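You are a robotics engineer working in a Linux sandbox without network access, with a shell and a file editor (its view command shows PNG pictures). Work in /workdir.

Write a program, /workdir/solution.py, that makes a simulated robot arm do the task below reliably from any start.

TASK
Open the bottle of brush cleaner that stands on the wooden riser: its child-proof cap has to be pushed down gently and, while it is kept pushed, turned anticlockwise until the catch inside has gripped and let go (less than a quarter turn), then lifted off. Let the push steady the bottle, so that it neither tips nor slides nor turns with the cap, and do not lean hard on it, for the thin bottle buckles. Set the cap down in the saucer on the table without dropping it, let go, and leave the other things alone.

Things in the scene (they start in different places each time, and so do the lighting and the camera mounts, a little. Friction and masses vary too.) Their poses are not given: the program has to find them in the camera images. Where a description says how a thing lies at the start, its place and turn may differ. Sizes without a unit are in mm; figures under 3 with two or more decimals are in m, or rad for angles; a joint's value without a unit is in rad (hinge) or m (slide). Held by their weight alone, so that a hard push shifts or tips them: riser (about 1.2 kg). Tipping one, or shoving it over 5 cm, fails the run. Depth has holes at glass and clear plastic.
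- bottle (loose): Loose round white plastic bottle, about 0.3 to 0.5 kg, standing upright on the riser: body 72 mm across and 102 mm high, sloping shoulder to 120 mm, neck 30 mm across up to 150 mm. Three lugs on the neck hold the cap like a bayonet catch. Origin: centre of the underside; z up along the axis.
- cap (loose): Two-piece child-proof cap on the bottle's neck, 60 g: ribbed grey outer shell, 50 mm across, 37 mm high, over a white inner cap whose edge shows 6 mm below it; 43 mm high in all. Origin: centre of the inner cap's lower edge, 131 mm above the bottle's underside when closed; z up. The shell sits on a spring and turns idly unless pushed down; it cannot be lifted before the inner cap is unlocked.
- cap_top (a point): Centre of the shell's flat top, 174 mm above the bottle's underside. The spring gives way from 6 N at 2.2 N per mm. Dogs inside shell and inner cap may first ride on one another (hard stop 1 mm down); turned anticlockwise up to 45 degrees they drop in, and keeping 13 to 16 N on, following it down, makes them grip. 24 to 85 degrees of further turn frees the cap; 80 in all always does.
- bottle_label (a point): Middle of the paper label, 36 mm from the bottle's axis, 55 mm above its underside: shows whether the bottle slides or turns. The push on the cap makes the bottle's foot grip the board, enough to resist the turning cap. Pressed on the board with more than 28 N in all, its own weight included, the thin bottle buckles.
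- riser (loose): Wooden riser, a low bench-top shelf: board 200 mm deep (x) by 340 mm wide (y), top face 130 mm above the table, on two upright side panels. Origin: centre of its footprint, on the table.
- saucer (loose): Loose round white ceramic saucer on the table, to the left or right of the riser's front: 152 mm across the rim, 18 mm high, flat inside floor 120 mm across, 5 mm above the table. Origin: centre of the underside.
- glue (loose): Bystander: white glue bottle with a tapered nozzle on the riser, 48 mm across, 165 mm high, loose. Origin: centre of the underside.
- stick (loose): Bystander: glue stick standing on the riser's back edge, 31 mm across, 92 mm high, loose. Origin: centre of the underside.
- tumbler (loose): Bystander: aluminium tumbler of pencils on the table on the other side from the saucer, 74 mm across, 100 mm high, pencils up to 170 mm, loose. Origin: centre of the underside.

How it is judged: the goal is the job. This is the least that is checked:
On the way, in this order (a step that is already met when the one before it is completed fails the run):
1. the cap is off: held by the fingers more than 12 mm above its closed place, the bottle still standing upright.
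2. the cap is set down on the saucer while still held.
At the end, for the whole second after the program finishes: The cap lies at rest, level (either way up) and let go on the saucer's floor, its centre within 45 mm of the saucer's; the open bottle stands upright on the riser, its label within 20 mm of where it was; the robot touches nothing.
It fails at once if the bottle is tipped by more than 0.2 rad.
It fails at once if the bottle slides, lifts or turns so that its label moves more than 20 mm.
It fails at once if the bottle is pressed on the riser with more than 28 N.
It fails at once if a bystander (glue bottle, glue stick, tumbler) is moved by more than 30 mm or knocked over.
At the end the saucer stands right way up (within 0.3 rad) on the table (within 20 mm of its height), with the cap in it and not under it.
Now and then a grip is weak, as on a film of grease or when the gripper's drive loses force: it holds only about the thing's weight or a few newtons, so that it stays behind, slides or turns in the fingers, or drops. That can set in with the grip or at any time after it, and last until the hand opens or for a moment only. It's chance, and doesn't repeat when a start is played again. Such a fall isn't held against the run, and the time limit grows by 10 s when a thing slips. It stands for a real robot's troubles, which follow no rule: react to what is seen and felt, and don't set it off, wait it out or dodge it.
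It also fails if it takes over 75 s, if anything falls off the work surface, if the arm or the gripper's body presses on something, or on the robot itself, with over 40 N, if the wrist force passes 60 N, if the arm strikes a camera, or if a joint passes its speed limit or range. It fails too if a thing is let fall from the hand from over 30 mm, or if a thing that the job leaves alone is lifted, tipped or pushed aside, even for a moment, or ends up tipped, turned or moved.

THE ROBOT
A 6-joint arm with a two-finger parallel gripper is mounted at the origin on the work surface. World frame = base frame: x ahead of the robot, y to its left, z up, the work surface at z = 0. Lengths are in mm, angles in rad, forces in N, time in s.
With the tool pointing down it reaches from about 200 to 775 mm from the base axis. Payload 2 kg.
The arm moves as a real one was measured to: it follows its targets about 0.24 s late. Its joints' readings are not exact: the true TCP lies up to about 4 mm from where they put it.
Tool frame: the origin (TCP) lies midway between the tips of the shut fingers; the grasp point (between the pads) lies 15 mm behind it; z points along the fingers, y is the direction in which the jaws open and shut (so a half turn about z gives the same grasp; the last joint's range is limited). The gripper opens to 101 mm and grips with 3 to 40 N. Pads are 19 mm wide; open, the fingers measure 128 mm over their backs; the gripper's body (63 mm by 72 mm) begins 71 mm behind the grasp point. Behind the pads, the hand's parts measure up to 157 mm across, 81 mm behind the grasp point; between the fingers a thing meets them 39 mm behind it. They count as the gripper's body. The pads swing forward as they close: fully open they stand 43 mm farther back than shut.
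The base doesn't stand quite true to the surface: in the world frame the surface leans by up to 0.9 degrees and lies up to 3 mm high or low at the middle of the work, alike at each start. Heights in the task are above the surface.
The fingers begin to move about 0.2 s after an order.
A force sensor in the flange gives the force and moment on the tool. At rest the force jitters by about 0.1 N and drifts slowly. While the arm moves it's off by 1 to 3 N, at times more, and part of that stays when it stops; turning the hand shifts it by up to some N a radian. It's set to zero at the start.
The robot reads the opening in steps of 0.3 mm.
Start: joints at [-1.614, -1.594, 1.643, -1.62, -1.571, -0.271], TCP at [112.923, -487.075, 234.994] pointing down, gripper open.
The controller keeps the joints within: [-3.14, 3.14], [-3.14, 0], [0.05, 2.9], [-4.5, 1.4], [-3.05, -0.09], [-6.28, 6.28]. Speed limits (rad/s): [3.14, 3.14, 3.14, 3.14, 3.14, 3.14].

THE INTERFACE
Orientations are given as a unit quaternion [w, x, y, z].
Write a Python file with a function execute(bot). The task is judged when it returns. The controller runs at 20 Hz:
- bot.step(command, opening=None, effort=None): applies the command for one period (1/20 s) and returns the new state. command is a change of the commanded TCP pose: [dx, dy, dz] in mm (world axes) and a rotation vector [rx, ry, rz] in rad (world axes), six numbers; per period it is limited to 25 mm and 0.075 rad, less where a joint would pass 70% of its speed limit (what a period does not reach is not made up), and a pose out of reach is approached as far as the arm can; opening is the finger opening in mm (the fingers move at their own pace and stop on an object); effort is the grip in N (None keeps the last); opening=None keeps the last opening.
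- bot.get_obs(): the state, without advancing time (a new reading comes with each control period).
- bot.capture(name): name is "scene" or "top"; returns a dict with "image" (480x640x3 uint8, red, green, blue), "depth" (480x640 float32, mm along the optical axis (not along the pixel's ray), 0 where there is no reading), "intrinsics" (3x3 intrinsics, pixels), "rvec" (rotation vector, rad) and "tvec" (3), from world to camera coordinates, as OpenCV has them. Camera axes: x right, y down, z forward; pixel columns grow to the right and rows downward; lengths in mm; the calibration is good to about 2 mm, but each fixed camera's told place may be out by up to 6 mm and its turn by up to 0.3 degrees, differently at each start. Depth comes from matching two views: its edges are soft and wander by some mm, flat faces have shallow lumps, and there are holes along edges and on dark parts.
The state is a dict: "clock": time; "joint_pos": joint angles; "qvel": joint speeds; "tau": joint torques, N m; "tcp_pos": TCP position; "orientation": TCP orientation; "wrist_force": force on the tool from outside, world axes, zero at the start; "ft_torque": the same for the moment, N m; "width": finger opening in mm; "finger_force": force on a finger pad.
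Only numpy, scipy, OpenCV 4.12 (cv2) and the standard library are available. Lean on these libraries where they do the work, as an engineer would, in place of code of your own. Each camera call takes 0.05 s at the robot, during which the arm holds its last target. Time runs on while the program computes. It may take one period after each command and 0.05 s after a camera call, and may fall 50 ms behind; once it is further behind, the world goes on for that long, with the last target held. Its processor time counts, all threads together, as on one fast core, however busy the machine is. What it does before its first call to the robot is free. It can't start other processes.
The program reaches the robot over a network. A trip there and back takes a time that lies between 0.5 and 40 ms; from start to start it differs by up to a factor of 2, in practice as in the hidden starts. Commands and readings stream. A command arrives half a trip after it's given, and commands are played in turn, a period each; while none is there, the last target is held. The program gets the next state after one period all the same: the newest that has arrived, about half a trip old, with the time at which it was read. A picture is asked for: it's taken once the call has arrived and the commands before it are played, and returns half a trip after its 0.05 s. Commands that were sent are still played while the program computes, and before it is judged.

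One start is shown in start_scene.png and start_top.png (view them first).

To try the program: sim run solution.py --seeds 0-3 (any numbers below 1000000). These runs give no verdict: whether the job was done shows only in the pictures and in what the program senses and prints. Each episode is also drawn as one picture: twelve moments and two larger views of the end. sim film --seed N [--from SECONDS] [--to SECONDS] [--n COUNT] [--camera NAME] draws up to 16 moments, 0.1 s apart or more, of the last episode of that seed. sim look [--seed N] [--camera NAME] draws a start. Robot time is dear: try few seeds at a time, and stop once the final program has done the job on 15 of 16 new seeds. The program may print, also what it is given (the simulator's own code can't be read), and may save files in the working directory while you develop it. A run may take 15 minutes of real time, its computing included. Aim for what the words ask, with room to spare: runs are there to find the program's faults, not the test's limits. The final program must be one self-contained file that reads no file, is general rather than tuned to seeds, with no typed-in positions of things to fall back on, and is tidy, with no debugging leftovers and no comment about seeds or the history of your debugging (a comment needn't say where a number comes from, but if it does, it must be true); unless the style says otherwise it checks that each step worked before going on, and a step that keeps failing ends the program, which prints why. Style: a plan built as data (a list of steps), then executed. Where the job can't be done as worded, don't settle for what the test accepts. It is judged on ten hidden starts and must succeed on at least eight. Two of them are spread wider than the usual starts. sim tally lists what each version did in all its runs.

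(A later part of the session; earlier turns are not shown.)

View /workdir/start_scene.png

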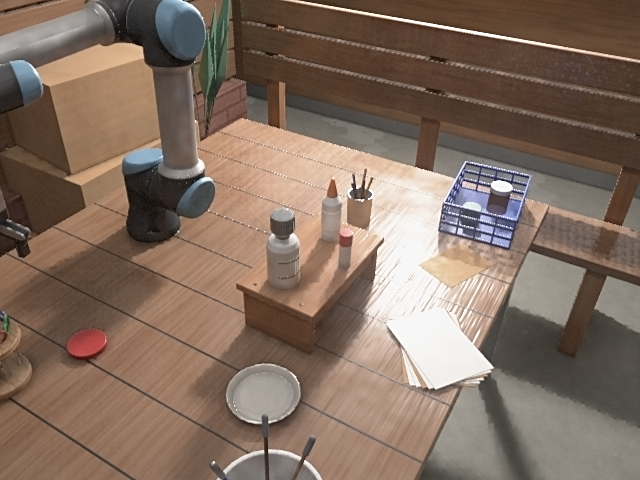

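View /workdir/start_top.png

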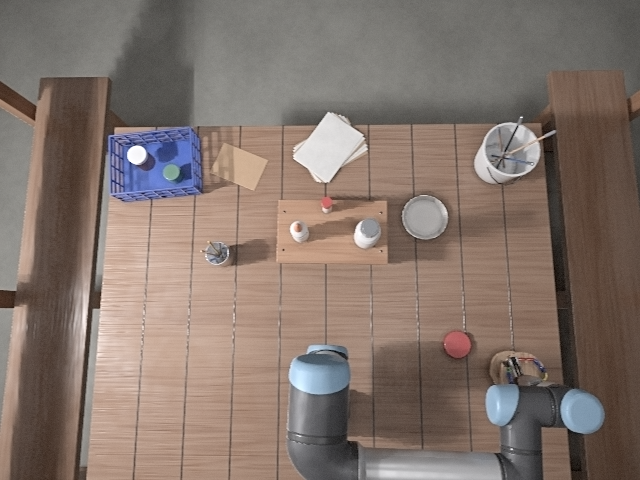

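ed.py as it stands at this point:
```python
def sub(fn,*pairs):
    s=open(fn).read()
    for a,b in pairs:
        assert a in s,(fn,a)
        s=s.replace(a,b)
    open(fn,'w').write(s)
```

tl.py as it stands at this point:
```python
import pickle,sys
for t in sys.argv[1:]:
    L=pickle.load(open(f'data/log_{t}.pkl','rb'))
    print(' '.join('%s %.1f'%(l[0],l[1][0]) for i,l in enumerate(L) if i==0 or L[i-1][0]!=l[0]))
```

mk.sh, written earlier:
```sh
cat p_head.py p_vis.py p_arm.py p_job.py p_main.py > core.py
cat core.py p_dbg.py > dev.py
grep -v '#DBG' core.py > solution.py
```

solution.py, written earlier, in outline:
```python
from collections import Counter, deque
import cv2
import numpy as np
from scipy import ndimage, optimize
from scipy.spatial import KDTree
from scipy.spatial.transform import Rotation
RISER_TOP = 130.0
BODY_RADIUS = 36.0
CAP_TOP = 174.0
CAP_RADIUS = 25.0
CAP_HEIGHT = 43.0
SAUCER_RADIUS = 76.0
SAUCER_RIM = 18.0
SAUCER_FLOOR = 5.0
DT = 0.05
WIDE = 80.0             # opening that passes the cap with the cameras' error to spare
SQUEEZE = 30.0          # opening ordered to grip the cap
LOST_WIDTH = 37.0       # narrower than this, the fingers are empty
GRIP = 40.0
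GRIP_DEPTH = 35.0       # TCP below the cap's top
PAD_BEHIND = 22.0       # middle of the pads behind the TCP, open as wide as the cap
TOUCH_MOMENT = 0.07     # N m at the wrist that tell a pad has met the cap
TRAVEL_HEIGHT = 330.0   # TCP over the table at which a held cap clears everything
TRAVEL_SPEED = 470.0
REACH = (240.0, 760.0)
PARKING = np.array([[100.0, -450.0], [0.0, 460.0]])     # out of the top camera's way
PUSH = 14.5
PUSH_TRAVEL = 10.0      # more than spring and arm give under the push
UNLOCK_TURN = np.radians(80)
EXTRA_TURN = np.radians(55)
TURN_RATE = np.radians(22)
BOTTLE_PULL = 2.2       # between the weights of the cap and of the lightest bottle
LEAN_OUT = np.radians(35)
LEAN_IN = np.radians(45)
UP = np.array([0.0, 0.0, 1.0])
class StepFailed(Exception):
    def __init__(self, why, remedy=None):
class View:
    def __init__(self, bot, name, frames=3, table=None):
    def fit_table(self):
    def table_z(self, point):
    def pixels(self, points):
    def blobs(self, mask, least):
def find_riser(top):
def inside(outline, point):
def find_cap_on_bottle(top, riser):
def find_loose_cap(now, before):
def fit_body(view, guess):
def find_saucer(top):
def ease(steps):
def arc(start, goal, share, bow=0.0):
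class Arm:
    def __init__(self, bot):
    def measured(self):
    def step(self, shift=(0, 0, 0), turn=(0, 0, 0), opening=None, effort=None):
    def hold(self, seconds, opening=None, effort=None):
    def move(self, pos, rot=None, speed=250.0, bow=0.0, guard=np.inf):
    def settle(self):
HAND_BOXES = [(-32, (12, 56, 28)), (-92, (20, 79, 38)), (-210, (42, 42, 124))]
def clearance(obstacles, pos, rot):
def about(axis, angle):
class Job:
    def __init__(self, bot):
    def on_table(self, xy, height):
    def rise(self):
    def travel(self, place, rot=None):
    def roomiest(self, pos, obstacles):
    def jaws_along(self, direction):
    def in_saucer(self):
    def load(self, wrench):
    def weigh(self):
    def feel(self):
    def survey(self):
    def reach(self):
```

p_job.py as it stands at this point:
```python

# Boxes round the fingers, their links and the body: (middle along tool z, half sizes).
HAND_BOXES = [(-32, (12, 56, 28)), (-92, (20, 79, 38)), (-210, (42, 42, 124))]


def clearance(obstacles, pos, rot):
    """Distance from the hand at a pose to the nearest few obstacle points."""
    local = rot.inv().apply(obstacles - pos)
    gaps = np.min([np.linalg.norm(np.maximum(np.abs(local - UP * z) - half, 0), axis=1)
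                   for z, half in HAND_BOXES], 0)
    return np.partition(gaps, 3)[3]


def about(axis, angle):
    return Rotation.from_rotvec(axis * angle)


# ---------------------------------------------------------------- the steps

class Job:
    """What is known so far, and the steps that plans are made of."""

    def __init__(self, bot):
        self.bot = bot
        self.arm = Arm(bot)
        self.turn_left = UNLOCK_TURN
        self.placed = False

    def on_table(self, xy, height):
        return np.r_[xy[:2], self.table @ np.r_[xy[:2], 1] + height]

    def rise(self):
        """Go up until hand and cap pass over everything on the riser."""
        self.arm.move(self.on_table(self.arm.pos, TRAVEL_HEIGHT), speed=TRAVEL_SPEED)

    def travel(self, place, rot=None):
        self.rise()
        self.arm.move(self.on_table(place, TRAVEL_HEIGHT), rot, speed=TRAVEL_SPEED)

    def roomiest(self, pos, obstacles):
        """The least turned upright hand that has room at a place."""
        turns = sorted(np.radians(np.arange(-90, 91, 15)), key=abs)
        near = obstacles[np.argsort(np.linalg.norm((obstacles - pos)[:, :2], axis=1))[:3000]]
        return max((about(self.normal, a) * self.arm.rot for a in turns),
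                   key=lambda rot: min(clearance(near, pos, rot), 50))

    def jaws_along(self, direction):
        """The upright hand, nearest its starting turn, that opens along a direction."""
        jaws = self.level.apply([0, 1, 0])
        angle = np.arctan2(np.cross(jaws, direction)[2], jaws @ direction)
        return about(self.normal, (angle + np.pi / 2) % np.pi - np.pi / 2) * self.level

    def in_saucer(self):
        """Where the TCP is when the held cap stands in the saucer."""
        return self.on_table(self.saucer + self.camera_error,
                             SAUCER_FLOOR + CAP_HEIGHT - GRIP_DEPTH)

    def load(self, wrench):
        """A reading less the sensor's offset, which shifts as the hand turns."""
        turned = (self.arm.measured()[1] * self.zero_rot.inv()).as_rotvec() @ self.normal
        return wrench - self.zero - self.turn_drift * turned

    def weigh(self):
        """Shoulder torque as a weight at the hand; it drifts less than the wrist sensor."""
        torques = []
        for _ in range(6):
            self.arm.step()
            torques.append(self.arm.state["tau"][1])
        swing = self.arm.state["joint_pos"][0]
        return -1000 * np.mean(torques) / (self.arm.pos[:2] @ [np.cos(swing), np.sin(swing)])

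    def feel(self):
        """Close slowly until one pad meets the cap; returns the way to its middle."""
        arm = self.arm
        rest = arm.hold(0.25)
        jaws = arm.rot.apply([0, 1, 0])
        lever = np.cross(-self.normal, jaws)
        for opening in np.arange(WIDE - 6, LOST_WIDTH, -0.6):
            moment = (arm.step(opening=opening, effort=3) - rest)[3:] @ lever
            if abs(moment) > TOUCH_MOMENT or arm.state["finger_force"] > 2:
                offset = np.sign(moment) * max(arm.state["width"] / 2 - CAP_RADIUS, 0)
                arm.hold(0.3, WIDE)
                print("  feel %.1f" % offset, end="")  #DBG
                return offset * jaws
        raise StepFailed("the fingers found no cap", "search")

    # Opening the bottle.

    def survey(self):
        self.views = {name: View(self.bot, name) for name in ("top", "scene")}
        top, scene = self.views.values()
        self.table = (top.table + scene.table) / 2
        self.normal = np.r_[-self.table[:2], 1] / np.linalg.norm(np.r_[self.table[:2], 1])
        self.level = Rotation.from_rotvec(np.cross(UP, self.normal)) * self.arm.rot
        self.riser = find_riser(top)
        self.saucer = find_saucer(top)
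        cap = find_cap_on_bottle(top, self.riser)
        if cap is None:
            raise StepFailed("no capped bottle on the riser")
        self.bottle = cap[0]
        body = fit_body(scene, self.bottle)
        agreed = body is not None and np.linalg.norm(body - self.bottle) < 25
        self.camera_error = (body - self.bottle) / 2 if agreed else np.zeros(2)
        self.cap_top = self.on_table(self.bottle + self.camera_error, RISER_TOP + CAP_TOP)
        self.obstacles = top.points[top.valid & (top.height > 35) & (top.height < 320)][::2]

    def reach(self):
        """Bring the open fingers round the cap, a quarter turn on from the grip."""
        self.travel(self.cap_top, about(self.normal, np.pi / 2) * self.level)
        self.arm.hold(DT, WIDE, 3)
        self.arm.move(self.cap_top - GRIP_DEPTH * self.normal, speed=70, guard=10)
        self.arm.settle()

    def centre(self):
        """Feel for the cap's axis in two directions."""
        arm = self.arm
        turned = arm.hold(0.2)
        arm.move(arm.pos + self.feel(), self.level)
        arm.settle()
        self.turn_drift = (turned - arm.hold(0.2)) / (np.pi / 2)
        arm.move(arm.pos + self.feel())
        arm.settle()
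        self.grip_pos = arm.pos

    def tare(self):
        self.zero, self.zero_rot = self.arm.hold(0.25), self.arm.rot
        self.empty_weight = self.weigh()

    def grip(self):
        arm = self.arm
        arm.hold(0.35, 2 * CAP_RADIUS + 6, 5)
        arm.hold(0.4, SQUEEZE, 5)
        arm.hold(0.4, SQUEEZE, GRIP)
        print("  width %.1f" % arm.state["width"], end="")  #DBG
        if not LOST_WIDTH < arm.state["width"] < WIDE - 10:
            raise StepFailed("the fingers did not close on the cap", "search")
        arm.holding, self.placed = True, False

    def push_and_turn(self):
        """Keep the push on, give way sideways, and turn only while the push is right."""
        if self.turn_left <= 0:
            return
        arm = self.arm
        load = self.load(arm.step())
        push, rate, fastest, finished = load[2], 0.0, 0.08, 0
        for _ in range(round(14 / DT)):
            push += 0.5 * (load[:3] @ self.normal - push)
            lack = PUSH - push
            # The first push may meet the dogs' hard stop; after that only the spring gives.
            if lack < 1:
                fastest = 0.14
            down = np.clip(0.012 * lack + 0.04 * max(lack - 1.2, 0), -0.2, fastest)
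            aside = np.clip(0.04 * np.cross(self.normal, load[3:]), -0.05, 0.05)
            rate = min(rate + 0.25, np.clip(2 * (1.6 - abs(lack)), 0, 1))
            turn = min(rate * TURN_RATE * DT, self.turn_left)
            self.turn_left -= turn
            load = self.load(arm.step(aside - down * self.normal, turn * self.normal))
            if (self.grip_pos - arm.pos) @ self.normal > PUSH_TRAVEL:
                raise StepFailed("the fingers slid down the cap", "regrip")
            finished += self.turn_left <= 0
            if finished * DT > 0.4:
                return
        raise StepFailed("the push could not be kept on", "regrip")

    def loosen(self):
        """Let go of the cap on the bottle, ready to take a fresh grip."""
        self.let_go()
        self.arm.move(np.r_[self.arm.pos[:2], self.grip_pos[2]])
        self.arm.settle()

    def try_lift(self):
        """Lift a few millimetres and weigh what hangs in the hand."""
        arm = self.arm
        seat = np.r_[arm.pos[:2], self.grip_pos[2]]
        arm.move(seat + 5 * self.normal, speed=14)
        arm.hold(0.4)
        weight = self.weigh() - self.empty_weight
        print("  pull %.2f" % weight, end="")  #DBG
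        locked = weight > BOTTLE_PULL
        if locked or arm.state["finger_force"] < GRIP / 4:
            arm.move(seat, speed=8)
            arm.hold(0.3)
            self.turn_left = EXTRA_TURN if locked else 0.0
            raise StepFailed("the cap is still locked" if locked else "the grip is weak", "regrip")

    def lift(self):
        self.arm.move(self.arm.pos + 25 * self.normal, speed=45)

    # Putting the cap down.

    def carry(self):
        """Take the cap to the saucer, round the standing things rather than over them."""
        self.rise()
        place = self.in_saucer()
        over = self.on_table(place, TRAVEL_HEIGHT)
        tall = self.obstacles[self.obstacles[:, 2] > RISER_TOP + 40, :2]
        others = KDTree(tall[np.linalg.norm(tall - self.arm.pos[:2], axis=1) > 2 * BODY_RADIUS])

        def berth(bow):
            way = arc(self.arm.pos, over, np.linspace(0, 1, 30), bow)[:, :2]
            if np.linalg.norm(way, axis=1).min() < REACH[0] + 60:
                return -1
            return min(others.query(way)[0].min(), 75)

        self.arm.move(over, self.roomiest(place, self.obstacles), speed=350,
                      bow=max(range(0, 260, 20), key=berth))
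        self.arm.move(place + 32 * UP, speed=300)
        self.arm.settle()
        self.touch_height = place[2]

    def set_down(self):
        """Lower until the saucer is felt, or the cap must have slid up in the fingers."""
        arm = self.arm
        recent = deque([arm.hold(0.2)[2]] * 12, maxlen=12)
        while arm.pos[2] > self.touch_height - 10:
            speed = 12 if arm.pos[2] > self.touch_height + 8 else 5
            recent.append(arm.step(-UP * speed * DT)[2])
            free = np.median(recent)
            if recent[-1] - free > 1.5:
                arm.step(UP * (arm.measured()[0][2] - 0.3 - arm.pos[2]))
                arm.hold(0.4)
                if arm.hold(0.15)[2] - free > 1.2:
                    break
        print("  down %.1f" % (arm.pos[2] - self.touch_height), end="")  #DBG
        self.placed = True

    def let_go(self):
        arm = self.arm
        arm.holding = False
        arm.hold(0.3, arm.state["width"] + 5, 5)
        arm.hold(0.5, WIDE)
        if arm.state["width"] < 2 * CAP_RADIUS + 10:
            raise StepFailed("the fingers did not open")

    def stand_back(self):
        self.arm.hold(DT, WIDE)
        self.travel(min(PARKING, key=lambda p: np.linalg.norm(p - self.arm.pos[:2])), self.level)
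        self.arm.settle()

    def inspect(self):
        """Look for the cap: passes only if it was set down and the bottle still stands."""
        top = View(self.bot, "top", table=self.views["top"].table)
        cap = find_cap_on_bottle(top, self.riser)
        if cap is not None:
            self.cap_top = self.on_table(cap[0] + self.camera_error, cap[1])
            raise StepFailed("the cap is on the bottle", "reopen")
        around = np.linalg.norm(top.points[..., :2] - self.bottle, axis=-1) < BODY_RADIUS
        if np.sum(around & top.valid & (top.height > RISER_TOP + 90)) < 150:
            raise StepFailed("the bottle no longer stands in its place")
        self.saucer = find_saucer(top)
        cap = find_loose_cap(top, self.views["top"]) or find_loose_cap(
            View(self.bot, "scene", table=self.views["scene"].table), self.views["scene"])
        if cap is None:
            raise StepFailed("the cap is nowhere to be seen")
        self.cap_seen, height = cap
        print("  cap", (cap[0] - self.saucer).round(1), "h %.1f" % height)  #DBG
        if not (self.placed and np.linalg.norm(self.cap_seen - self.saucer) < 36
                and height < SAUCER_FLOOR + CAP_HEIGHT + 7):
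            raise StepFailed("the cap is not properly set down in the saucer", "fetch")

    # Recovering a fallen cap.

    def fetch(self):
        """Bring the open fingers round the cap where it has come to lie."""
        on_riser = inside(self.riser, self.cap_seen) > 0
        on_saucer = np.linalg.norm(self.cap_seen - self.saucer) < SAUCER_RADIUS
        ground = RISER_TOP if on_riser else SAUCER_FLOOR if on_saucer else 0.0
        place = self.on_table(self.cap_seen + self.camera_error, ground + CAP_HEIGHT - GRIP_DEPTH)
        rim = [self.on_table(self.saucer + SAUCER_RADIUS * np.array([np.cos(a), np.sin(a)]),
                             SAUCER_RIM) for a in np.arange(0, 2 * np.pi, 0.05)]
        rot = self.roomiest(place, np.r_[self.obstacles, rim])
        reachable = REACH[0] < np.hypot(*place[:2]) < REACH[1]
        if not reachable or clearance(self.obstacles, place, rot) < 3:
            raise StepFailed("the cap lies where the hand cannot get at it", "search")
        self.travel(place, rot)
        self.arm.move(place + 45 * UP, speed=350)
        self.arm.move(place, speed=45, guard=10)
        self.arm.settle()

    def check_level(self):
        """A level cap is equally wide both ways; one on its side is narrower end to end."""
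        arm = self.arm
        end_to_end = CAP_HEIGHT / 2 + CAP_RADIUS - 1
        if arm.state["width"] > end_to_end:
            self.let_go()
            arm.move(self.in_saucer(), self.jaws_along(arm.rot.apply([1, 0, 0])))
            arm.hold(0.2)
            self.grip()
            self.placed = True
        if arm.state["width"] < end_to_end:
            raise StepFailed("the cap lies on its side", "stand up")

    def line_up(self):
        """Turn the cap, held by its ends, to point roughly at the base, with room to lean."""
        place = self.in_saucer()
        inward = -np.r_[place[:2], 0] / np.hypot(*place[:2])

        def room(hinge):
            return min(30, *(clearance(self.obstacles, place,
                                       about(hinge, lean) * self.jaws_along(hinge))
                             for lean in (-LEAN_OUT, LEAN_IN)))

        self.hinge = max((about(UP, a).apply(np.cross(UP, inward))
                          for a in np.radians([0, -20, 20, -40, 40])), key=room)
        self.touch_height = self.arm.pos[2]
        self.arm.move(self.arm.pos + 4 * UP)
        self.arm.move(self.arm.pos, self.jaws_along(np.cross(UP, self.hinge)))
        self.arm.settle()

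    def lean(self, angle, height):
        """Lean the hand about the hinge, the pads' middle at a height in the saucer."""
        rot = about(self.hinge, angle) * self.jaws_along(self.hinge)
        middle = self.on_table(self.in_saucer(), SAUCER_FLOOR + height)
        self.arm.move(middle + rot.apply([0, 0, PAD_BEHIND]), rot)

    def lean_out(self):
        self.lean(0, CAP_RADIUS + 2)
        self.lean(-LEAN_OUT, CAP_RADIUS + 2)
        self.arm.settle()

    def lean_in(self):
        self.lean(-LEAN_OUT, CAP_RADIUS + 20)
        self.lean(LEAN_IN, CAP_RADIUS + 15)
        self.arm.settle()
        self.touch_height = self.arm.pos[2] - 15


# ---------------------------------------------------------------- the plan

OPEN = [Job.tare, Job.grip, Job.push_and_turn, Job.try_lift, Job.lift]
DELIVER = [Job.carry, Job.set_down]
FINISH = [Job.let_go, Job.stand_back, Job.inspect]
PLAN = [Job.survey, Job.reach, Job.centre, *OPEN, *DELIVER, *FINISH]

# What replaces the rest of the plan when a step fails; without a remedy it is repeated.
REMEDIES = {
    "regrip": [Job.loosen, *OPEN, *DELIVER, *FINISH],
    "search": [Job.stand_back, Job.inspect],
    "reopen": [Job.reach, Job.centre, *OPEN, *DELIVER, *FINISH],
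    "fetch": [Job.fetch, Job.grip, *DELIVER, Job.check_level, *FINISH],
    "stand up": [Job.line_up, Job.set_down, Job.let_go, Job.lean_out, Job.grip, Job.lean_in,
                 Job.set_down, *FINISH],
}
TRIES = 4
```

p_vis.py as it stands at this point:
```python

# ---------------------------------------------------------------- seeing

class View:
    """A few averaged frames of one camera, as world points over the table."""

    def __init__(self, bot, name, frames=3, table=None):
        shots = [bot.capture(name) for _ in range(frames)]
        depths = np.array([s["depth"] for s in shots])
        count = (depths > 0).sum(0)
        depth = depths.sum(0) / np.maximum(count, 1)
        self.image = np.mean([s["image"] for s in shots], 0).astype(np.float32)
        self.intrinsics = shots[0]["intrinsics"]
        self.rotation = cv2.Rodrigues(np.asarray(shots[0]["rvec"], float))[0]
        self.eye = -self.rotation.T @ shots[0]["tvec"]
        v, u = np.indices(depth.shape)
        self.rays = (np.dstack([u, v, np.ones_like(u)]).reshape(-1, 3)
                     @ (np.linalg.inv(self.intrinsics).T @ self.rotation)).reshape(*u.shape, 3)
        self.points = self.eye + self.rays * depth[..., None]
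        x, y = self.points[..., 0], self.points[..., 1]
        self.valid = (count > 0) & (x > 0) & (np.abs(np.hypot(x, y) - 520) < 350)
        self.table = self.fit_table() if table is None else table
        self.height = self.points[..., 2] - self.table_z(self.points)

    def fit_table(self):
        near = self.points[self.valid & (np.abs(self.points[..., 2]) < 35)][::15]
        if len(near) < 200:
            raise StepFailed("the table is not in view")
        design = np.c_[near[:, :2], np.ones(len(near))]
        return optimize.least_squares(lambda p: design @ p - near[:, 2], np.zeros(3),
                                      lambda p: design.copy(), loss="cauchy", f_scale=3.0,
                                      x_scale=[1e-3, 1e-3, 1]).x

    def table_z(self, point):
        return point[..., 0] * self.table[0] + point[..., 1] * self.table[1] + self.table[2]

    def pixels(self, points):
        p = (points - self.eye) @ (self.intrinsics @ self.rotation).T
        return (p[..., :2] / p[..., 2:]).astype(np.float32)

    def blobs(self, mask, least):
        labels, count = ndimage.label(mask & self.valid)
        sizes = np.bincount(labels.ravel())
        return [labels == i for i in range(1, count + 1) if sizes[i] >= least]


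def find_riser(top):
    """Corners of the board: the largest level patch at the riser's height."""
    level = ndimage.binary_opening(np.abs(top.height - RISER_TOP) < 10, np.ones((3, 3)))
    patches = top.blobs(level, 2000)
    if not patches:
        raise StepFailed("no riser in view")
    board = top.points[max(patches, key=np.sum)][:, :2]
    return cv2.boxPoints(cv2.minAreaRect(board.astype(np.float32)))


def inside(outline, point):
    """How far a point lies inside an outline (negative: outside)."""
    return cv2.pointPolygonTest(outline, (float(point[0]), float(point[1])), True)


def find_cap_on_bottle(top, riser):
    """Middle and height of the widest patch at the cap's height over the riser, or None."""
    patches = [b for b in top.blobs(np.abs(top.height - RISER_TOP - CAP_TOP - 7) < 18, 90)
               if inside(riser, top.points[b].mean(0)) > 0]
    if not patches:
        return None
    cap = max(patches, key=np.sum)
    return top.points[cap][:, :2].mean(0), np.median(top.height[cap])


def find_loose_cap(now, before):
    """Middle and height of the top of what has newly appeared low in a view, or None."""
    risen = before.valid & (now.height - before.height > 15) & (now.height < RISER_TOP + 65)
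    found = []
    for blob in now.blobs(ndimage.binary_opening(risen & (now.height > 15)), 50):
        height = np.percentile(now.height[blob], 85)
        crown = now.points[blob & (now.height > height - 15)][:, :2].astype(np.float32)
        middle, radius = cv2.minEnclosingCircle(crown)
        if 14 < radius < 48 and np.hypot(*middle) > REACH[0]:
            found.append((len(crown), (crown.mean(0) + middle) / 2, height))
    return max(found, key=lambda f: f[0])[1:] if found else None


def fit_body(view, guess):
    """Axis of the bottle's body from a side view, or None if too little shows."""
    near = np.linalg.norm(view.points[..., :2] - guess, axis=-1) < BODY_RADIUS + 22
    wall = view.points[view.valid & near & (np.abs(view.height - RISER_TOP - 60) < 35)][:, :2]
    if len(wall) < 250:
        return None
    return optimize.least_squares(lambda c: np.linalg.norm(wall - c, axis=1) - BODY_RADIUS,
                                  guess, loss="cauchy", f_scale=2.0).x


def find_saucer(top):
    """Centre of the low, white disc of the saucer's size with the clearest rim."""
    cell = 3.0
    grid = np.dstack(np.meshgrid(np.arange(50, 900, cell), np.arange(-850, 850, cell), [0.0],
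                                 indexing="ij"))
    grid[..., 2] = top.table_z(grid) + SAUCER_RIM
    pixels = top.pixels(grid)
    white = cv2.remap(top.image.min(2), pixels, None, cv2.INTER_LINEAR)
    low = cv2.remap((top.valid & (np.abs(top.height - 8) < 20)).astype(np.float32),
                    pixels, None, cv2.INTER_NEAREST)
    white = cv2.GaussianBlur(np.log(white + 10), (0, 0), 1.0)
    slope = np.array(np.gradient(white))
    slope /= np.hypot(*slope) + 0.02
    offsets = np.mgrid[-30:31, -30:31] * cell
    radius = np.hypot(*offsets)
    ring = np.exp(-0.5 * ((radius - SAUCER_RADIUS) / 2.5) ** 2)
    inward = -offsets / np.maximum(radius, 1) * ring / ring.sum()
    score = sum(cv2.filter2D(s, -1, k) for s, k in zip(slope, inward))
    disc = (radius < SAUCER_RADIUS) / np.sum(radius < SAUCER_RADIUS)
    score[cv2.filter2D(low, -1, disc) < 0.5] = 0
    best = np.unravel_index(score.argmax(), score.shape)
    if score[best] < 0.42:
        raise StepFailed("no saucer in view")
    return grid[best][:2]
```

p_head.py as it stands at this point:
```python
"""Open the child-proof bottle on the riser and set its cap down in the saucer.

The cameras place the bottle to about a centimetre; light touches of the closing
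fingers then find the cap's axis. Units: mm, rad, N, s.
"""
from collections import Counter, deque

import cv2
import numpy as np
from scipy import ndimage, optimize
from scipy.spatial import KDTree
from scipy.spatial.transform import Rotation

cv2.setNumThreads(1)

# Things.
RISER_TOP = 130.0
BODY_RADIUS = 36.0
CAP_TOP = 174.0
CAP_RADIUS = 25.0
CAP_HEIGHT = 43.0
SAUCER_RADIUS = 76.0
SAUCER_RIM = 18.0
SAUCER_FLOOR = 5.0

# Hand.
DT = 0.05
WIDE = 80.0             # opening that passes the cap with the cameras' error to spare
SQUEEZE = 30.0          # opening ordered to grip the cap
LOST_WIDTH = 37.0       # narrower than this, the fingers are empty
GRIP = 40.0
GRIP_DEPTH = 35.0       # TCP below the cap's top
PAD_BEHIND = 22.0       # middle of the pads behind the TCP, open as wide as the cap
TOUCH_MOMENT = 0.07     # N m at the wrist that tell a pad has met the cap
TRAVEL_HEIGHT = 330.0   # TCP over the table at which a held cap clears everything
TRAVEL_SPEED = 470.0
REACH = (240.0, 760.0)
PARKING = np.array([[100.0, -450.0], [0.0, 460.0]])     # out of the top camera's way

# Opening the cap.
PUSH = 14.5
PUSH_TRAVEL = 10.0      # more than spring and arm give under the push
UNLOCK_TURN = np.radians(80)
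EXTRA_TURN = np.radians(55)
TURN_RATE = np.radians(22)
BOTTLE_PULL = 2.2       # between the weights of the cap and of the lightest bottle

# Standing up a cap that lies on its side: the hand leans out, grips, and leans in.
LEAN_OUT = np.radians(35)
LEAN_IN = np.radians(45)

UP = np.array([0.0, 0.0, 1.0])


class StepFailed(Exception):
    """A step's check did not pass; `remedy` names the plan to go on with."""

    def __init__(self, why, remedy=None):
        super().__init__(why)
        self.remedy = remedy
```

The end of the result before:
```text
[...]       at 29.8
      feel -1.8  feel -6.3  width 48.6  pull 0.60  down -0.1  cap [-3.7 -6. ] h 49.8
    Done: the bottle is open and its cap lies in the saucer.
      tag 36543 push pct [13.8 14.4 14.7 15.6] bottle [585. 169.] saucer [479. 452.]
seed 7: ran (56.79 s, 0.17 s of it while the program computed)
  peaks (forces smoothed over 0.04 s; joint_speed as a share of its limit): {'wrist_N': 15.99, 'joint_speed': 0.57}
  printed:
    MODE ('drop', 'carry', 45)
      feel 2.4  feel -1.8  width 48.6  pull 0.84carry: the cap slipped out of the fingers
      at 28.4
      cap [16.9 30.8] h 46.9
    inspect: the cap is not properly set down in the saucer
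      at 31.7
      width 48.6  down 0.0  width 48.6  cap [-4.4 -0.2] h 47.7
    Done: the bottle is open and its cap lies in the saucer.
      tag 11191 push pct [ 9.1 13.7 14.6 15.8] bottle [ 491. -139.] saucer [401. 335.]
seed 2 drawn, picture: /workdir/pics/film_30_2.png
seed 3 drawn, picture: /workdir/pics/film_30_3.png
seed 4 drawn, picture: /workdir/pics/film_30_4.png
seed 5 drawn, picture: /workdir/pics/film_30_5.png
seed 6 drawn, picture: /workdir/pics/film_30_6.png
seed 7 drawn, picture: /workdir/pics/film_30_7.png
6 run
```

```bash
cd /workdir; python3 -c "
import cv2,numpy as np
cv2.imwrite('a.png',np.vstack([cv2.imread('pics/film_30_%d.png'%i)[675:] for i in(3,4,5)]))"
```

View /workdir/a.png

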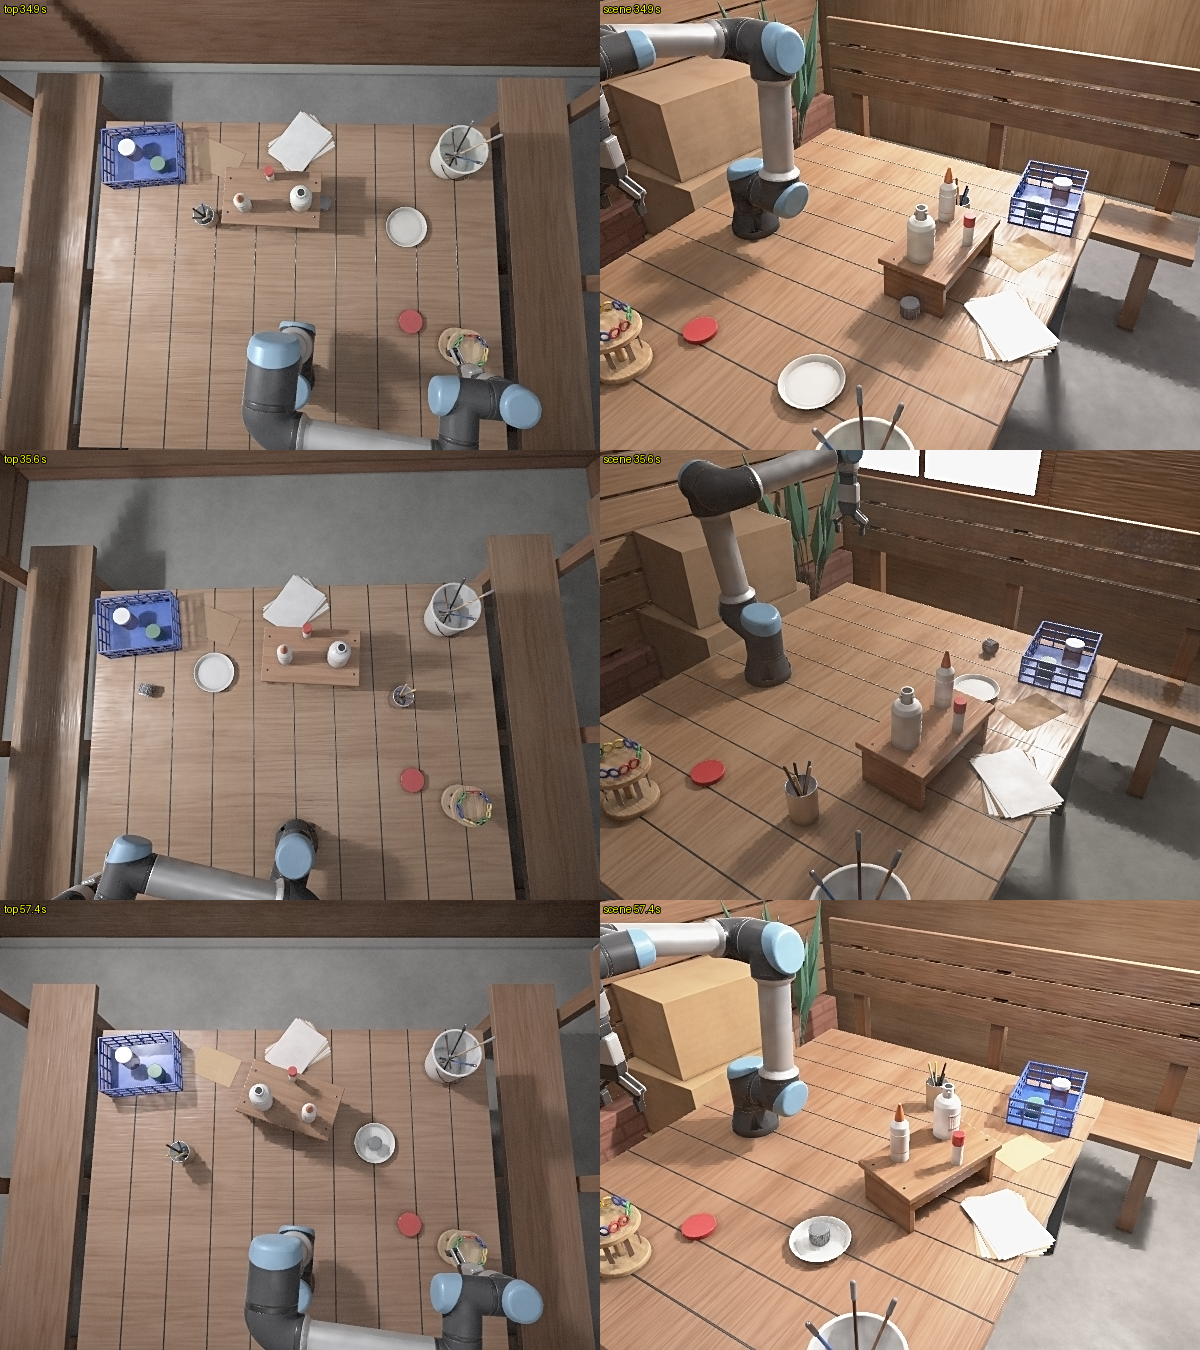

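```bash
cd /workdir; python3 - <<'E'
from ed import sub
sub('p_job.py',('''    def roomiest(self, pos, obstacles):
        """The least turned upright hand that has room at a place."""
        turns = sorted(np.radians(np.arange(-90, 91, 15)), key=abs)
        near = obstacles[np.argsort(np.linalg.norm((obstacles - pos)[:, :2], axis=1))[:3000]]
        return max((about(self.normal, a) * self.arm.rot for a in turns),
                   key=lambda rot: min(clearance(near, pos, rot), 50))
''','''    def roomiest(self, pos, obstacles, leans=(0.0,)):
        """The least turned hand that has room at a place."""
        turns = sorted(np.radians(np.arange(-90, 91, 15)), key=abs)
        near = obstacles[np.argsort(np.linalg.norm((obstacles - pos)[:, :2], axis=1))[:3000]]
        return max((about(self.normal, turn) * self.arm.rot * about(JAWS, lean)
                    for turn in turns for lean in leans),
                   key=lambda rot: min(clearance(near, pos, rot), 50))
'''),('apply([0, 1, 0])','apply(JAWS)'),
('''        reachable = REACH''','''        if clearance(self.obstacles, place, rot) < 12:
            rot = self.roomiest(place, self.obstacles, (-LEAN_CLEAR, LEAN_CLEAR))
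            place = place + PAD_BEHIND * (UP + rot.apply(UP))
        reachable = REACH'''),
('''at it", "search")''','''at it")'''),
('''        self.placed = False

''','''        self.placed = self.felt_level = False

'''),
('''        arm.holding, self.placed = True, False
''','''        arm.holding = True
        self.placed = self.felt_level = False
'''),
('''"stand up")
''','''"stand up")
        self.placed = self.felt_level = True
'''),('''            self.grip()
            self.placed = True
''','''            self.grip()
'''),
('''        print("  cap", (cap[0] - self.saucer).round(1), "h %.1f" % height)  #DBG
        if not (self.placed and np.linalg.norm(self.cap_seen - self.saucer) < 36
                and height < SAUCER_FLOOR + CAP_HEIGHT + 7):
''','''        print("  cap", (cap[0] - self.saucer).round(1), "h %.1f" % height)  #DBG
        level = self.felt_level or height < CAP_HEIGHT + 3.5
        if not (self.placed and level and np.linalg.norm(self.cap_seen - self.saucer) < 35):
'''))
sub('p_vis.py',('''"""Middle and height of the top of what''','''"""Middle and own height of what'''),
('''            found.append((len(crown), (crown.mean(0) + middle) / 2, height))
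''','''            ground = np.median(before.height[blob])
            found.append((len(crown), (crown.mean(0) + middle) / 2, height - ground))
'''))
sub('p_head.py',('''LEAN_IN = np.radians(45)
''','''LEAN_IN = np.radians(45)
LEAN_CLEAR = np.radians(22)     # to get at a cap that lies close beside something
'''),('''1.0])

''','''1.0])
JAWS = np.array([0.0, 1.0, 0.0])

'''))
E
sh mk.sh; python3 - <<'E'
import pickle,glob
from solution import *
for f in glob.glob('data/shots_*'):
    S=[c for n,c in pickle.load(open(f,'rb')) if n=='top']
    class B:
        def __init__(s,l): s.l=iter(l)
        def capture(s,n): return next(s.l)
    a=View(B(S[:3]),'top');b=View(B(S[-3:]),'top',table=a.table);print(f,find_loose_cap(b,a))
E
(cat dev.py; echo "PLAN=[Job.survey, Job.reach, Job.centre, *OPEN, *DELIVER, *REMEDIES['stand up']]") > side.py; sim run side.py --seeds 4-5
(cat dev.py p_inj.py; echo "MODES=[('drop','carry',18)]") > inj.py; sim run inj.py --seeds 3; python3 tl.py 8536 21664
```

```text
data/shots_8536.pkl (array([546.53540039, 540.29095459]), np.float64(49.046685377714304))
data/shots_14564.pkl (array([491.02845764, 388.38157654]), np.float64(43.70401884158565))
data/shots_28503.pkl (array([ 624.87350464, -115.03559113]), np.float64(45.2687035225306))
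data/shots_8750.pkl (array([476.22039795, 369.68159485]), np.float64(44.0010850721601))
data/shots_11191.pkl (array([396.55218506, 334.76776123]), np.float64(44.09561196900192))
data/shots_36543.pkl (array([475.32246399, 445.98451233]), np.float64(44.19067682137411))
data/shots_21664.pkl (array([ 491.94995117, -302.75680542]), np.float64(42.92301431487823))
data/shots_26145.pkl (array([437.09783936, 330.46614075]), np.float64(41.856568991703256))
seed 4: stopped at 75.00 s: out of time (75.0 s, 0.14 s of it while the program computed)
  peaks (forces smoothed over 0.04 s; joint_speed as a share of its limit): {'wrist_N': 14.23, 'joint_speed': 0.65}
  printed:
      feel 1.5  feel -5.4  width 48.6  pull 0.65  down -1.3  down -0.0  width 48.6  down 6.7  cap [-3.2 -4.6] h 50.1
    inspect: the cap is not properly set down in the saucer
      at 52.9
      width 45.0  down 0.5check_level: the cap lies on its side
      at 68.1
      down -0.1  tag 8536 push pct [13.3 14.  14.3 15. ] bottle [ 621. -160.] saucer [608. 299.]
seed 5: stopped at 75.00 s: out of time (75.0 s, 0.1 s of it while the program computed)
  peaks (forces smoothed over 0.04 s; joint_speed as a share of its limit): {'wrist_N': 14.39, 'joint_speed': 0.64}
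  printed:
      feel -1.4  feel -3.5  width 48.6  pull 0.65  down -1.7  down -0.2  width 48.6  down 4.4  cap [-0.5  1.8] h 49.4
    inspect: the cap is not properly set down in the saucer
      at 55.5
      width 51.9  down 3.1  width 53.7  tag 21664 push pct [13.5 13.9 14.4 15.8] bottle [626. 100.] saucer [ 494. -304.]
seed 4 drawn, picture: /workdir/pics/film_32_4.png
seed 5 drawn, picture: /workdir/pics/film_32_5.png
2 run
seed 3: ran (31.26 s, 0.05 s of it while the program computed)
  peaks (forces smoothed over 0.04 s; joint_speed as a share of its limit): {'wrist_N': 15.67, 'joint_speed': 0.39}
  printed:
    MODE ('drop', 'carry', 18)
      feel -1.5  feel -4.2  width 48.6  pull 0.58carry: the cap slipped out of the fingers
      at 27.3
      cap [ 82.9 301.6] h 45.0
    inspect: the cap is not properly set down in the saucer
      at 29.7
    fetch: the cap lies where the hand cannot get at it
      at 29.7
    fetch: the cap lies where the hand cannot get at it
      at 29.7
    fetch: the cap lies where the hand cannot get at it
      at 29.7
    fetch: the cap lies where the hand cannot get at it
      at 29.7
    Giving up: fetch failed 4 times.
      tag 28503 push pct [ 9.5 14.  14.6 16.1] bottle [604. -27.] saucer [ 542. -415.]
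seed 3 drawn, picture: /workdir/pics/film_33_3.png
1 run
reach 0.6 centre 5.4 tare 13.3 grip 13.8 push_and_turn 15.0 try_lift 22.7 lift 24.5 carry 25.4 set_down 29.9 line_up 34.7 set_down 36.8 let_go 38.6 lean_out 39.4 grip 42.5 lean_in 43.6 set_down 46.1 let_go 48.0 stand_back 48.8 fetch 53.3 grip 59.0 carry 60.1 set_down 63.7 line_up 68.2 set_down 69.8 let_go 71.6 lean_out 72.4
reach 0.6 centre 6.1 tare 14.4 grip 14.9 push_and_turn 16.1 try_lift 23.6 lift 25.5 carry 26.3 set_down 31.2 line_up 36.2 set_down 39.4 let_go 41.3 lean_out 42.1 grip 45.2 lean_in 46.3 set_down 48.8 let_go 51.1 stand_back 51.9 fetch 55.9 grip 61.0 carry 62.1 set_down 65.7 check_level 69.7 let_go 73.7 stand_back 74.5
```

```bash
cd /workdir; python3 - <<'E'
import pickle,glob
from solution import *
class B:
    def __init__(s,l): s.l=iter(l)
    def capture(s,n): return next(s.l)
ims=[]
for t in(8536,21664,28503):
    S=[c for n,c in pickle.load(open(f'data/shots_{t}.pkl','rb')) if n=='top']
    a=View(B(S[:3]),'top');b=View(B(S[-3:]),'top',table=a.table);c,h=find_loose_cap(b,a)
    L=pickle.load(open(f'data/log_{t}.pkl','rb'))
    d=b.points[...,:2]-c
    if t!=28503:
        P=np.array([l[1][1:3] for l in L if l[0]=='lean_in']);v=P[-1]-P[0];print('truth',np.degrees(np.arctan2(v[1],v[0]))%180)
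    for R in(16,19,22):
        m=b.valid&(np.linalg.norm(d,axis=2)<R)&(b.height-a.height>25);x,y=d[m].T
        k=np.linalg.lstsq(np.c_[x*x,2*x*y,y*y,x,y,x*0+1],b.height[m],rcond=None)[0];w,V=np.linalg.eigh([[k[0],k[1]],[k[1],k[2]]]);print(t,R,m.sum(),w.round(4),np.degrees(np.arctan2(V[1,1],V[0,1]))%180)
    u,v=b.pixels(np.r_[c,40]).astype(int);sl=np.s_[v-20:v+20,u-20:u+20]
    ims.append(np.vstack([b.image[sl][...,::-1].astype('u1'),cv2.applyColorMap(np.clip(b.height[sl]*4,0,255).astype('u1'),2)]))
print(inside(find_riser(a),c))
cv2.imwrite('a.png',cv2.resize(np.hstack(ims),None,fx=9,fy=9,interpolation=0))
E
```

View /workdir/a.png

```text
truth 26.144863726812012
8536 16 72 [-0.0261  0.0029] 32.32722395161122
8536 19 105 [-0.0286 -0.0205] 54.55058585184169
8536 22 137 [-0.0265 -0.0211] 60.42634556946827
truth 148.57867162990297
21664 16 77 [-0.0251 -0.0021] 149.50373280553512
21664 19 106 [-0.0251 -0.0148] 156.94245355129135
21664 22 138 [-0.0301 -0.0243] 159.46006521103726
28503 16 68 [0.0017 0.0678] 86.83023472994326
28503 19 94 [-0.0006  0.0516] 89.96473450633155
28503 22 122 [-0.0056  0.0322] 92.09958487581083
-21.30498894780371
```

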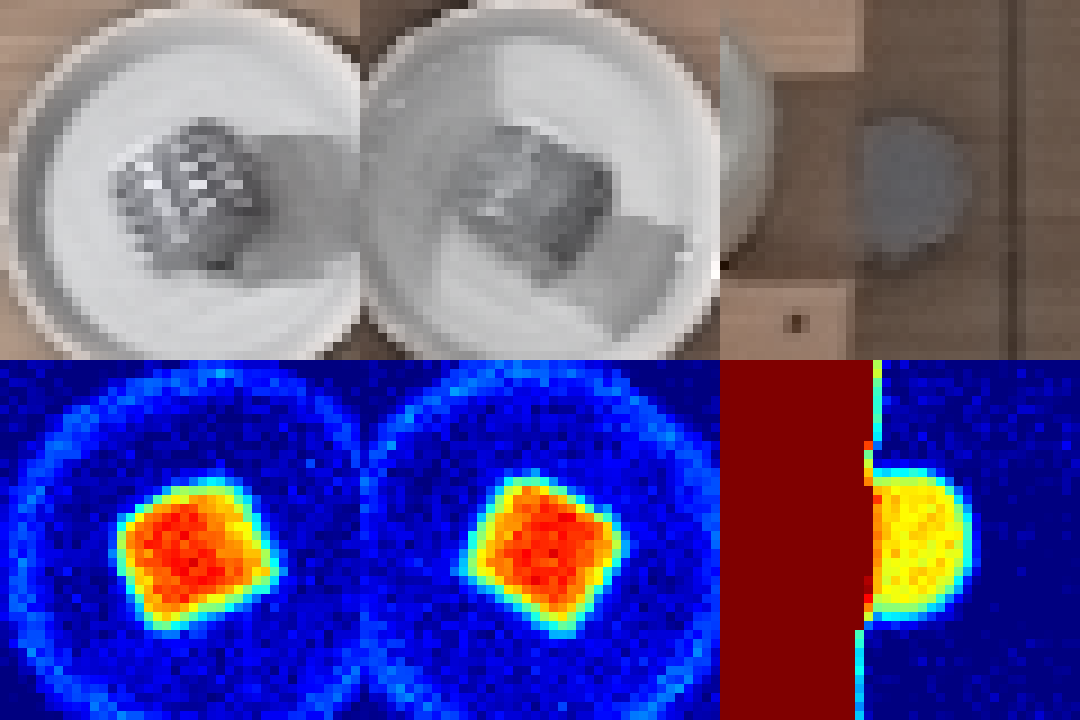

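```bash
cd /workdir; python3 - <<'E'
from ed import sub
s=open('p_vis.py').read();a=s.index('def find_loose_cap');b=s.index('def fit_body')
s=s[:a]+'''def crest(offsets, heights):
    """Direction of the ridge if the heights curve like the cap's side, else None."""
    x, y = offsets.T
    if len(x) < 25:
        return None
    k = np.linalg.lstsq(np.c_[x * x, 2 * x * y, y * y, x, y, np.ones_like(x)], heights,
                        rcond=None)[0]
    bends, directions = np.linalg.eigh([k[:2], k[1:3]])
    return np.r_[directions[:, 1], 0] if bends[0] < -0.3 / CAP_RADIUS else None


def find_loose_cap(now, before):
    """The cap-sized thing that has newly appeared low in a view, or None.

    Returns its middle, its height and, if it lies on its side, its axis.
    """
    risen = before.valid & (now.height - before.height > 15) & (now.height < RISER_TOP + 65)
    blobs = now.blobs(ndimage.binary_opening(risen & (now.height > 15)), 50)
    for blob in sorted(blobs, key=np.sum, reverse=True):
        points, heights = now.points[blob][:, :2], now.height[blob]
        summit = np.percentile(heights, 85)
        crown = points[heights > summit - 15].astype(np.float32)
        middle, radius = cv2.minEnclosingCircle(crown)
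        if 14 < radius < 48 and np.hypot(*middle) > REACH[0]:
            middle = (crown.mean(0) + middle) / 2
            height = summit - np.median(before.height[blob])
            core = (np.linalg.norm(points - middle, axis=1) < 15) & (heights > summit - 15)
            tall = height > CAP_HEIGHT + 2
            return middle, height, crest(points[core] - middle, heights[core]) if tall else None
    return None


'''+s[b:];open('p_vis.py','w').write(s)
s=open('p_job.py').read();a=s.index('    def check_level');b=s.index('    def line_up');s=s[:a]+s[b:]
a=s.index('    def roomiest');b=s.index('    def jaws_along');s=s[:a]+'''    def turns(self):
        """The hand turned about the vertical, the smaller turns first."""
        return [about(self.normal, angle) * self.arm.rot
                for angle in sorted(np.radians(np.arange(-90, 91, 15)), key=abs)]

'''+s[b:]
a=s.index('        rim = [');b=s.index('    def line_up');s=s[:a]+'''        rim = [self.on_table(self.saucer + SAUCER_RADIUS * np.array([np.cos(a), np.sin(a)]),
                             SAUCER_RIM) for a in np.arange(0, 2 * np.pi, 0.05)]
        # Points where the cap now lies can only be the blur of a depth edge.
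        things = self.obstacles[np.linalg.norm(self.obstacles - place - 35 * UP, axis=1) > 45]
        hands = self.turns() if self.cap_axis is None else [self.jaws_along(self.cap_axis)]
        rot = roomiest(np.r_[things, rim], place, hands)
        if clearance(things, place, rot) < 12:
            rot = roomiest(things, place, [hand * about(JAWS, lean) for hand in hands
                                           for lean in (-LEAN_CLEAR, LEAN_CLEAR)])
        place = swung(place, rot)
        print("  room %.1f" % clearance(things, place, rot), rot.apply(UP).round(2))  #DBG
        if not REACH[0] < np.hypot(*place[:2]) < REACH[1] or clearance(things, place, rot) < 3:
            raise StepFailed("the cap lies where the hand cannot get at it")
        above = place - 45 * rot.apply(UP)
        self.travel(above, rot)
        self.arm.move(above, speed=350, guard=20)
        self.arm.move(place, speed=45, guard=10)
        self.arm.settle()

'''+s[b:];open('p_job.py','w').write(s)
sub('p_job.py',('''def about(''','''def swung(pos, rot):
    """The TCP of a leaning hand whose pads are where an upright hand's at `pos` would be."""
    return pos + PAD_BEHIND * (UP + rot.apply(UP))


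def roomiest(obstacles, pos, hands):
    """The first of some hand orientations with ample room at a place, else the best."""
    near = obstacles[np.argsort(np.linalg.norm((obstacles - pos)[:, :2], axis=1))[:3000]]
    return max(hands, key=lambda rot: min(clearance(near, swung(pos, rot), rot), 50))


def about('''),
('self.roomiest(place, self.obstacles)','roomiest(self.obstacles, place, self.turns())'),
('self.placed = self.felt_level = False','self.placed = False'),
('self.cap_seen, height = cap','self.cap_seen, height, self.cap_axis = cap'),
('''"h %.1f" % height)''','''"h %.1f" % height, cap[2])'''),
('''        level = self.felt_level or height < CAP_HEIGHT + 3.5
        if not (self.placed and level and np.linalg.norm(self.cap_seen - self.saucer) < 35):
''','''        if self.cap_axis is not None:
            raise StepFailed("the cap lies on its side", "stand up")
        central = np.linalg.norm(self.cap_seen - self.saucer) < 35
        if not (self.placed and central and height < CAP_HEIGHT + 6):
'''),
('self.arm.move(self.arm.pos + 25 * self.normal, speed=45)','self.arm.move(self.arm.pos - 40 * self.arm.rot.apply(UP), speed=60)'),
('''        self.touch_height = self.arm.pos[2]
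        self.arm.move(self.arm.pos + 4 * UP)
''',''),
('*DELIVER, Job.check_level,','Job.lift, *DELIVER,'),
('''[Job.line_up, Job.set_down, Job.let_go, Job.lean_out, Job.grip, Job.lean_in,
                 Job.set_down, *FINISH]''','''[Job.fetch, Job.grip, Job.lift, Job.carry, Job.line_up, Job.set_down,
                 Job.let_go, Job.lean_out, Job.grip, Job.lean_in, Job.set_down, *FINISH]'''))
E
sh mk.sh
(cat dev.py; cat <<'E'
def quick(j):
    j.turn_drift=np.zeros(6); j.arm.move(j.arm.pos+j.feel()); j.arm.settle(); j.grip_pos=j.arm.pos
def reach(j):
    j.travel(j.cap_top,j.level); j.arm.hold(DT,WIDE,3); j.arm.move(j.cap_top-35*j.normal); j.arm.settle()
def lay(j):
    p=np.r_[j.saucer*.72,0]; j.travel(p); h=np.cross(UP,-p/np.linalg.norm(p)); h=about(UP,.5*np.sign(p[1])).apply(h)
    j.arm.move(j.on_table(p,120),j.jaws_along(h),speed=400); j.arm.move(j.on_table(p*[1,1.35,1],45),about(h,.95)*j.jaws_along(h)); j.arm.hold(.2)
PLAN=[Job.survey, reach, quick, *OPEN, lay, *FINISH]
E
) > side.py; sim run side.py --seeds 4-5
(cat dev.py p_inj.py; echo "MODES=[('drop','carry',15)]") > inj.py; sim run inj.py --seeds 3; python3 tl.py 8536 21664
```

```text
seed 4: ran (63.26 s, 0.06 s of it while the program computed)
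  peaks (forces smoothed over 0.04 s; joint_speed as a share of its limit): {'wrist_N': 16.26, 'joint_speed': 0.65}
  printed:
      feel -5.4  width 48.6  pull 0.59  cap [-194.3  -42. ] h 49.3 [-0.30644323 -0.95188893  0.        ]
    inspect: the cap lies on its side
      at 29.7
      room 153.3 [ 0.    0.01 -1.  ]
      width 39.3  down 1.9  width 50.7  down 7.3  cap [-4.6 -0.7] h 34.9 None
    Done: the bottle is open and its cap lies in the saucer.
      tag 8536 push pct [13.2 14.  14.2 15. ] bottle [ 621. -160.] saucer [608. 299.]
seed 5: ran (52.58 s, 0.14 s of it while the program computed)
  peaks (forces smoothed over 0.04 s; joint_speed as a share of its limit): {'wrist_N': 14.32, 'joint_speed': 0.69}
  printed:
      feel -3.5  width 48.6  pull 0.94stand_back: the arm did not reach its target
      at 29.2
      cap [-128.9    7.4] h 43.4 None
    inspect: the cap is not properly set down in the saucer
      at 30.2
      room 143.7 [ 0.    0.01 -1.  ]
      width 48.6  down 0.6  cap [-2.1  1.1] h 43.7 None
    Done: the bottle is open and its cap lies in the saucer.
      tag 21664 push pct [13.3 14.  14.3 15.2] bottle [626. 100.] saucer [ 494. -304.]
seed 4 drawn, picture: /workdir/pics/film_35_4.png
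seed 5 drawn, picture: /workdir/pics/film_35_5.png
2 run
seed 3: ran (32.82 s, 0.05 s of it while the program computed)
  peaks (forces smoothed over 0.04 s; joint_speed as a share of its limit): {'wrist_N': 15.67, 'joint_speed': 0.39}
  printed:
    MODE ('drop', 'carry', 15)
      feel -1.5  feel -4.2  width 48.6  pull 0.58carry: the cap slipped out of the fingers
      at 27.3
    inspect: the cap is nowhere to be seen
      at 29.8
    inspect: the cap is nowhere to be seen
      at 29.8
    inspect: the cap is nowhere to be seen
      at 29.8
    inspect: the cap is nowhere to be seen
      at 29.8
    Giving up: inspect failed 4 times.
      tag 28503 push pct [ 9.5 14.  14.6 16.1] bottle [604. -27.] saucer [ 542. -418.]
seed 3 drawn, picture: /workdir/pics/film_36_3.png
1 run
reach 0.5 quick 4.6 tare 7.2 grip 7.7 push_and_turn 8.9 try_lift 16.5 lift 18.4 lay 19.4 let_go 25.3 stand_back 26.1 fetch 30.0 grip 35.3 lift 36.4 carry 37.4 line_up 41.8 set_down 43.3 let_go 47.5 lean_out 48.3 grip 51.4 lean_in 52.5 set_down 55.0 let_go 56.8 stand_back 57.6
reach 0.6 quick 5.4 tare 8.3 grip 8.9 push_and_turn 10.0 try_lift 17.7 lift 19.5 lay 20.5 let_go 25.1 stand_back 25.9 fetch 30.6 grip 35.6 lift 36.8 carry 37.8 set_down 42.0 let_go 46.5 stand_back 47.3
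```

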